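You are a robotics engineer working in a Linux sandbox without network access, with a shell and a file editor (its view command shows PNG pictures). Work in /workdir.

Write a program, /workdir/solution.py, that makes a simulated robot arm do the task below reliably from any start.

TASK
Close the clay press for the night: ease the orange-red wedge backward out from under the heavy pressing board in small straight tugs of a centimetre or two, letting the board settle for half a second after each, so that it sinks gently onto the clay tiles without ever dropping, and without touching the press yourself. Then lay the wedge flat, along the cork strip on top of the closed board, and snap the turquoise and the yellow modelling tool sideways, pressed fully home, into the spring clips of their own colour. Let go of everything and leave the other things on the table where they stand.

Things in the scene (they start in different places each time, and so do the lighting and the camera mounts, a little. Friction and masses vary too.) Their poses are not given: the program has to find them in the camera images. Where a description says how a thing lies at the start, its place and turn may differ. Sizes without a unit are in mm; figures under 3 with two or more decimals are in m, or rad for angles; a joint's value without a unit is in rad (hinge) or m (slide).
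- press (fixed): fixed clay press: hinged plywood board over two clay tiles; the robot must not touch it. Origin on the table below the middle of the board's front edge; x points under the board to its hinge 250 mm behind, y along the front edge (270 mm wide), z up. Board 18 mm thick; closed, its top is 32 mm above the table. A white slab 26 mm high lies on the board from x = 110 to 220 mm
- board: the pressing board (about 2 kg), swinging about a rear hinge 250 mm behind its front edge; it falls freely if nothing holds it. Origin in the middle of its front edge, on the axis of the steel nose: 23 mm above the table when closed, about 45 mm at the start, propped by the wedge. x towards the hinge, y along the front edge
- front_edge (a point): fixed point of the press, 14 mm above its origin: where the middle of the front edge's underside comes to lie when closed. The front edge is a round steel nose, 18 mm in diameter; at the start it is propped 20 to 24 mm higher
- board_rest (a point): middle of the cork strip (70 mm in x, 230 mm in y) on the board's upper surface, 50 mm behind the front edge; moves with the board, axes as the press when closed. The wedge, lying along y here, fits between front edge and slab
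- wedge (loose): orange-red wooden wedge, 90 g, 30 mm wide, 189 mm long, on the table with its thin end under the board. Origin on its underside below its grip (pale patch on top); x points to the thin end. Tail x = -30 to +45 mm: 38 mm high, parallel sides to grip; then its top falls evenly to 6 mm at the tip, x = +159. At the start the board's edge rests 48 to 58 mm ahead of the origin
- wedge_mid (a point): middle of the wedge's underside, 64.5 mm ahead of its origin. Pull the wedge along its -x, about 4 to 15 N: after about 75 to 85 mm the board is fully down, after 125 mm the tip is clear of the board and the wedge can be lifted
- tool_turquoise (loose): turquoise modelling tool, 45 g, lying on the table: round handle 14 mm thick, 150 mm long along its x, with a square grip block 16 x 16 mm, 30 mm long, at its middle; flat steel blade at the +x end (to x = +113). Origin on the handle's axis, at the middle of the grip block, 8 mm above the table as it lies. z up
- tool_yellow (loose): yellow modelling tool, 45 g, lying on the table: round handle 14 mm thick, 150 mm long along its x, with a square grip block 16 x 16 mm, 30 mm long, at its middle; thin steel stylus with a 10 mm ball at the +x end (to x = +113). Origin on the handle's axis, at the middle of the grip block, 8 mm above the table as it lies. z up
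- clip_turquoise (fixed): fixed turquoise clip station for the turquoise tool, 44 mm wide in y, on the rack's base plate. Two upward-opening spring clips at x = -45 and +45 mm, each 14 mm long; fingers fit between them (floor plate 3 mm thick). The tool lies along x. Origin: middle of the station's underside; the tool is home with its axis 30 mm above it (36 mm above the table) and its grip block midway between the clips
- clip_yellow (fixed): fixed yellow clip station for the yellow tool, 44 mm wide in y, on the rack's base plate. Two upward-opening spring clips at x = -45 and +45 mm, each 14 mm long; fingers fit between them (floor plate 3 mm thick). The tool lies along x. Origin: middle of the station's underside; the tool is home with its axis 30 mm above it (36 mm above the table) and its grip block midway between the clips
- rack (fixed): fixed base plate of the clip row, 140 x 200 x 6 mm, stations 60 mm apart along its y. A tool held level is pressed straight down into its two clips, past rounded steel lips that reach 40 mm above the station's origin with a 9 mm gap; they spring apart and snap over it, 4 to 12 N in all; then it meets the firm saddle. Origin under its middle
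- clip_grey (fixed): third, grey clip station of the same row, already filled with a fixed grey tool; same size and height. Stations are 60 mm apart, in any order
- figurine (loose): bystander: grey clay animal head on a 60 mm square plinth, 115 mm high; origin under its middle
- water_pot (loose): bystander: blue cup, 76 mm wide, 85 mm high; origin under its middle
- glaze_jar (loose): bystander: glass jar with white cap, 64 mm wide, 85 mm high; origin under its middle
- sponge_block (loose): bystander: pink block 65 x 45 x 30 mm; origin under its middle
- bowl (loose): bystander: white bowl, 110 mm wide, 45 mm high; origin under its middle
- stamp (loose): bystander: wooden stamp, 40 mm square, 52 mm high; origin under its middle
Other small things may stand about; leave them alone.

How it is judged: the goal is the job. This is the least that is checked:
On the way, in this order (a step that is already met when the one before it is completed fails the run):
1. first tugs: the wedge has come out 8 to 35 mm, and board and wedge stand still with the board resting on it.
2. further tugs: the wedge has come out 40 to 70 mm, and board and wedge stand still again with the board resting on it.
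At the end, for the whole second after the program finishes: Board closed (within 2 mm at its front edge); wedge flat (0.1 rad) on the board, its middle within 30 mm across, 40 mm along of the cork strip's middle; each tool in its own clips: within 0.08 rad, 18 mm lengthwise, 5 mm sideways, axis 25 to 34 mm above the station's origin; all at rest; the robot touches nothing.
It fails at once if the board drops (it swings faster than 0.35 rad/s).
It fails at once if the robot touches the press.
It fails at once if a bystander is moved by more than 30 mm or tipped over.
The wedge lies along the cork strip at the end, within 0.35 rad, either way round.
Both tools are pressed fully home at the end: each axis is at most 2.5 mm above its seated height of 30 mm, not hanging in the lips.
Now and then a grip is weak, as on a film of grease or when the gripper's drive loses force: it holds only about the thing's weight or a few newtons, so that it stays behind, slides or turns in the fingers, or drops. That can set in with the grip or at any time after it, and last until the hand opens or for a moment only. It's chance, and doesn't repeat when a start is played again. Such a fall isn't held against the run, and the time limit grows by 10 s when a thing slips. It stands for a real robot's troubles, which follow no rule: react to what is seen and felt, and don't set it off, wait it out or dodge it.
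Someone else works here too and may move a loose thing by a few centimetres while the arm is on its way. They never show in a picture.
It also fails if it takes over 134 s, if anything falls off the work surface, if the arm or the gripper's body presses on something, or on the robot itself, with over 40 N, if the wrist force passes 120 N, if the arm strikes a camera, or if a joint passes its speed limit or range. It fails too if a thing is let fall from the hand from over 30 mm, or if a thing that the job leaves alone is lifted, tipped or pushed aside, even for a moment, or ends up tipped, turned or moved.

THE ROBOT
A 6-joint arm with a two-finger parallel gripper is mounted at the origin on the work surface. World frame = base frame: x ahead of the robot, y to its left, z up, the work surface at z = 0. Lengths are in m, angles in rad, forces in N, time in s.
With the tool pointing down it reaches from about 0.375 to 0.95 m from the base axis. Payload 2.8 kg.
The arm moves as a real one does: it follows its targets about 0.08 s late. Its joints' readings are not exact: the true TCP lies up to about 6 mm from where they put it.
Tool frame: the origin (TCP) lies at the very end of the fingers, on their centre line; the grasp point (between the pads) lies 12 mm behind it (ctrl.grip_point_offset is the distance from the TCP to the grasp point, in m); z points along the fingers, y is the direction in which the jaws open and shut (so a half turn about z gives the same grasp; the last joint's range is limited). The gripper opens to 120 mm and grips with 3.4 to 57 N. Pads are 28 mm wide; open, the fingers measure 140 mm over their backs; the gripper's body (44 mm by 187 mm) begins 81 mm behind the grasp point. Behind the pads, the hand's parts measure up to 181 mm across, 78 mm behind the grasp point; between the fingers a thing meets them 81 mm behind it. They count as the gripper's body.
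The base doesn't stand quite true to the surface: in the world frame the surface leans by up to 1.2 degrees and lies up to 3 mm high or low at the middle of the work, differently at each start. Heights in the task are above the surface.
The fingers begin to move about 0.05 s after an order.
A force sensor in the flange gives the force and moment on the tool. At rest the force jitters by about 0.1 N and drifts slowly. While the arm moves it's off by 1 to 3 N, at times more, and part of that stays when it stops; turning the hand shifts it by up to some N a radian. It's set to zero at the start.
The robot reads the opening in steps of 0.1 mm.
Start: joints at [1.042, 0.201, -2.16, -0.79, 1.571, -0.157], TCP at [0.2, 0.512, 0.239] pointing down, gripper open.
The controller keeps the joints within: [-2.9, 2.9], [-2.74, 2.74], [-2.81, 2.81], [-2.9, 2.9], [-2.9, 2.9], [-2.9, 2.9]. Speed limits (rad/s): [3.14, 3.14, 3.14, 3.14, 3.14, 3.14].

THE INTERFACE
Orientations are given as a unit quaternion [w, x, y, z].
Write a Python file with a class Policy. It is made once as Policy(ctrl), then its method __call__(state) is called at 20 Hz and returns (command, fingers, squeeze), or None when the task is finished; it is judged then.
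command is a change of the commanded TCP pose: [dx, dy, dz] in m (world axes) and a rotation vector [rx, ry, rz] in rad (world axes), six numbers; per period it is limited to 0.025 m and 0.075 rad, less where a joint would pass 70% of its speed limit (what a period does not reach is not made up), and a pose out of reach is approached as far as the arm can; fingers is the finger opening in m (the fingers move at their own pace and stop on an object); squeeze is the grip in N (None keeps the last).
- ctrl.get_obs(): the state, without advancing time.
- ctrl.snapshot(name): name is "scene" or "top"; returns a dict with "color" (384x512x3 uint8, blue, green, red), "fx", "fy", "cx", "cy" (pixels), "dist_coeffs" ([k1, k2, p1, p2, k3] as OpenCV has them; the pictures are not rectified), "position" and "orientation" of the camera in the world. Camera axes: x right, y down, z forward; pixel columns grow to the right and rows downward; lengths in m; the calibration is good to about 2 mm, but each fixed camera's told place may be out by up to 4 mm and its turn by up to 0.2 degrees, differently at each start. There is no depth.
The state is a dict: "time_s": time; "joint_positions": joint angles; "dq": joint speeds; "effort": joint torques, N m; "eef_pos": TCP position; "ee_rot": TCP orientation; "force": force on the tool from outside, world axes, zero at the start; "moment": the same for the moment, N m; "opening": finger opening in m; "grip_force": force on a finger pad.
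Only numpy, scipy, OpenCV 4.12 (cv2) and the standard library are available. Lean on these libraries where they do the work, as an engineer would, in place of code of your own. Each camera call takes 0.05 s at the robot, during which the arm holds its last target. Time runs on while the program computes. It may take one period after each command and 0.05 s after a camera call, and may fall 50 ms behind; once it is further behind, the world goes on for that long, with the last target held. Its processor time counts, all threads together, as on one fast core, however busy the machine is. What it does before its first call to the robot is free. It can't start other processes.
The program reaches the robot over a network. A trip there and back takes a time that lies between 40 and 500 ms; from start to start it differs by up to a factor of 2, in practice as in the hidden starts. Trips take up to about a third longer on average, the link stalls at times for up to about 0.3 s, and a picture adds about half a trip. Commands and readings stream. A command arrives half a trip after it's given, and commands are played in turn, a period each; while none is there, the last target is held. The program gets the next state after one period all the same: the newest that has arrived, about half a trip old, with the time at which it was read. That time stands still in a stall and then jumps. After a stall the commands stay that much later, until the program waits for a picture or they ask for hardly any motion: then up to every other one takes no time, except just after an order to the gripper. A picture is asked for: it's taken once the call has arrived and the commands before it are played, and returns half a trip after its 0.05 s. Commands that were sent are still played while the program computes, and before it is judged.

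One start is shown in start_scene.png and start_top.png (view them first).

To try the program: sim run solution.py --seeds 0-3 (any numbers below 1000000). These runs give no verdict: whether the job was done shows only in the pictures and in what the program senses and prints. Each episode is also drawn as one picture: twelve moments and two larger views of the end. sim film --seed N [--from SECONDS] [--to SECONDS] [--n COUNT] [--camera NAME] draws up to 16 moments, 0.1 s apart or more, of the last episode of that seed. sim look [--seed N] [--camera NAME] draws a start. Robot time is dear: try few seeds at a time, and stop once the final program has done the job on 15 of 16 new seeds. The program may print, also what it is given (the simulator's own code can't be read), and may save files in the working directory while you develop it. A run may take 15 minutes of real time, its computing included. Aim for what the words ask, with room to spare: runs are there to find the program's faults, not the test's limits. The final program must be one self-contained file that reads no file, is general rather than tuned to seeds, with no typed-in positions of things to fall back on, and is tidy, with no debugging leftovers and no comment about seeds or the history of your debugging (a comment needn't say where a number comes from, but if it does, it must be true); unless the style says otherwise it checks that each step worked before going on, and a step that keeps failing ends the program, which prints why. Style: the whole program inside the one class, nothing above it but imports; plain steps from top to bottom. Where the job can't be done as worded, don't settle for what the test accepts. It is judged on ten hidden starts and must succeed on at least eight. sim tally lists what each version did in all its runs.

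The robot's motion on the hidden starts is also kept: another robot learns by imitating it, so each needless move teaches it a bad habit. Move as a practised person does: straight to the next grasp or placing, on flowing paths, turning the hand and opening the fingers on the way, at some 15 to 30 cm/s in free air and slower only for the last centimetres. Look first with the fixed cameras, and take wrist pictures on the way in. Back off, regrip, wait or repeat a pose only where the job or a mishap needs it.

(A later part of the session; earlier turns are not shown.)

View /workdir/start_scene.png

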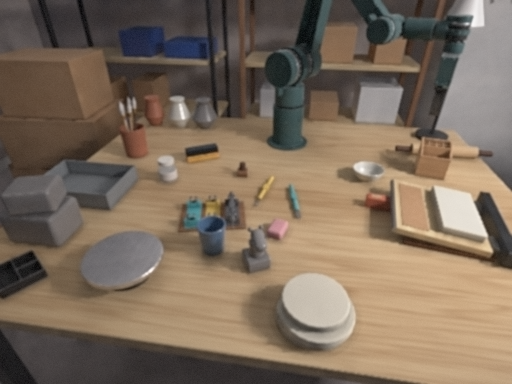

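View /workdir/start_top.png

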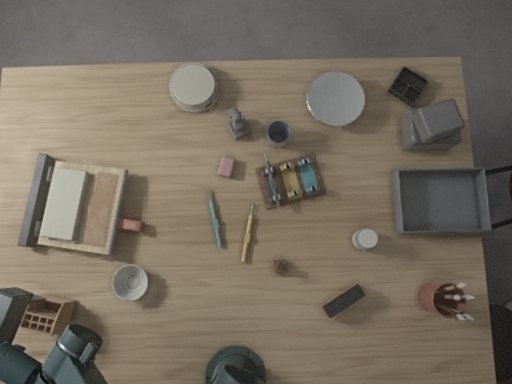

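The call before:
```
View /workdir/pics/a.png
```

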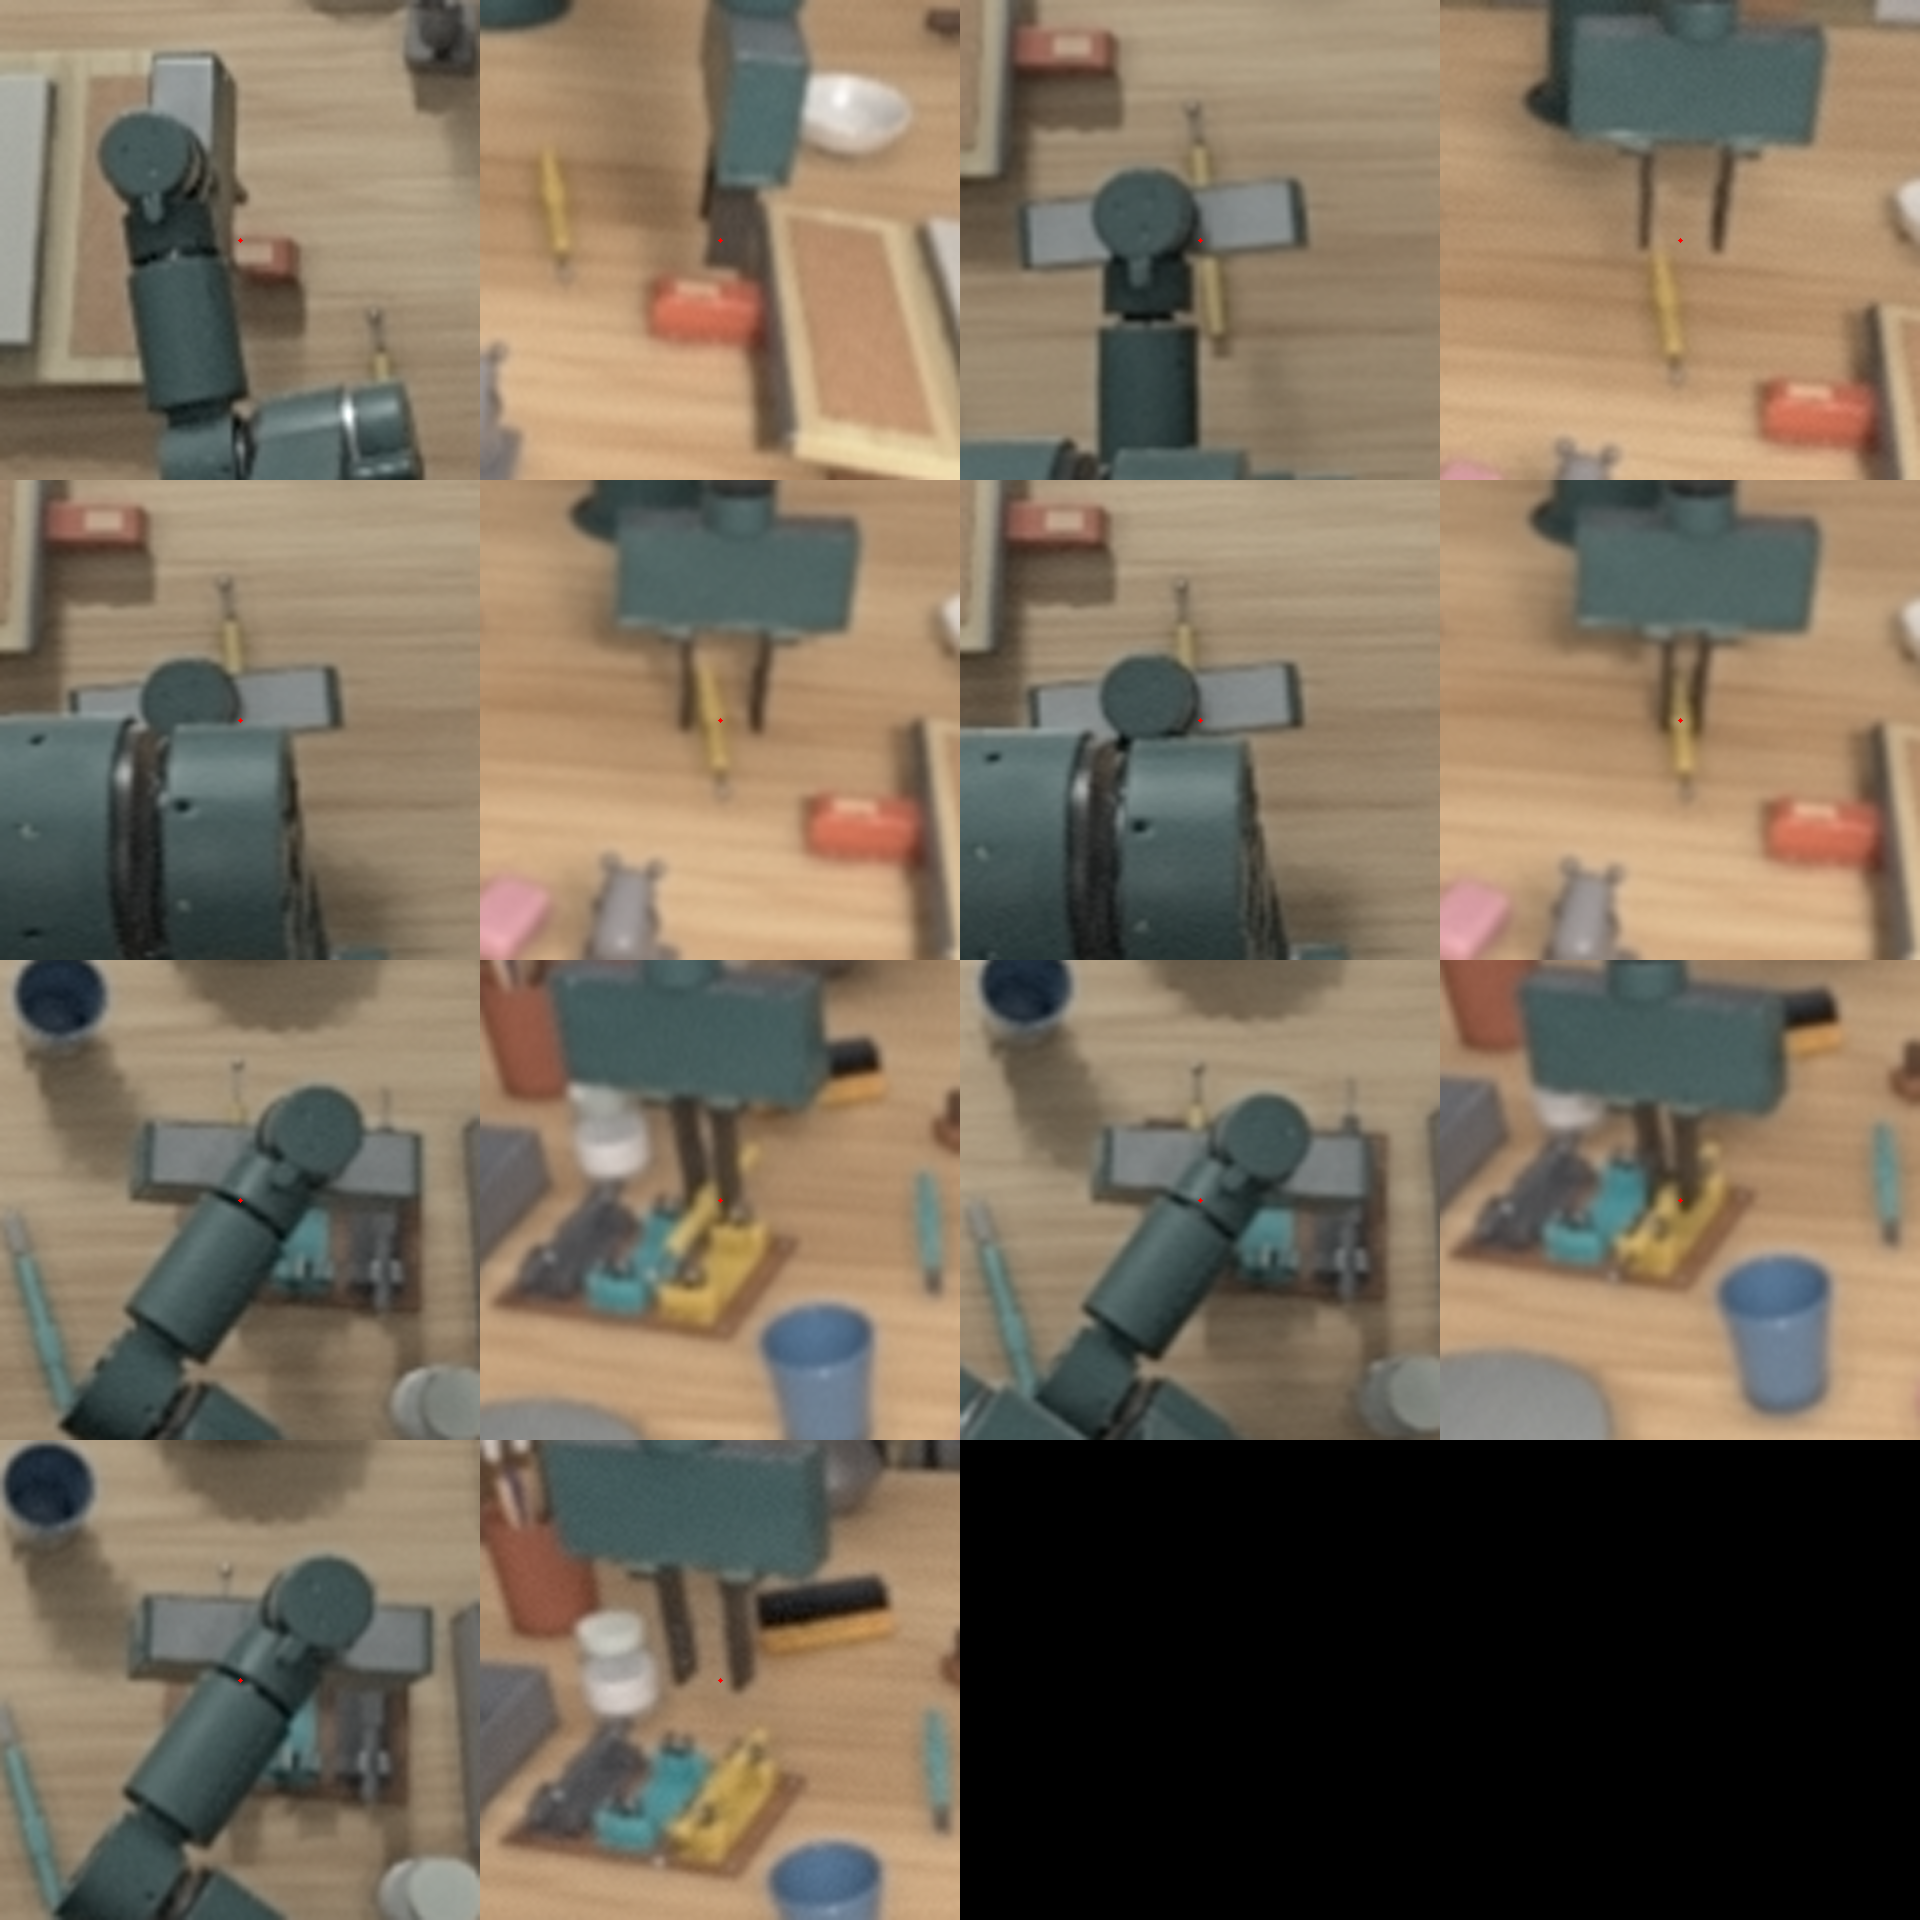

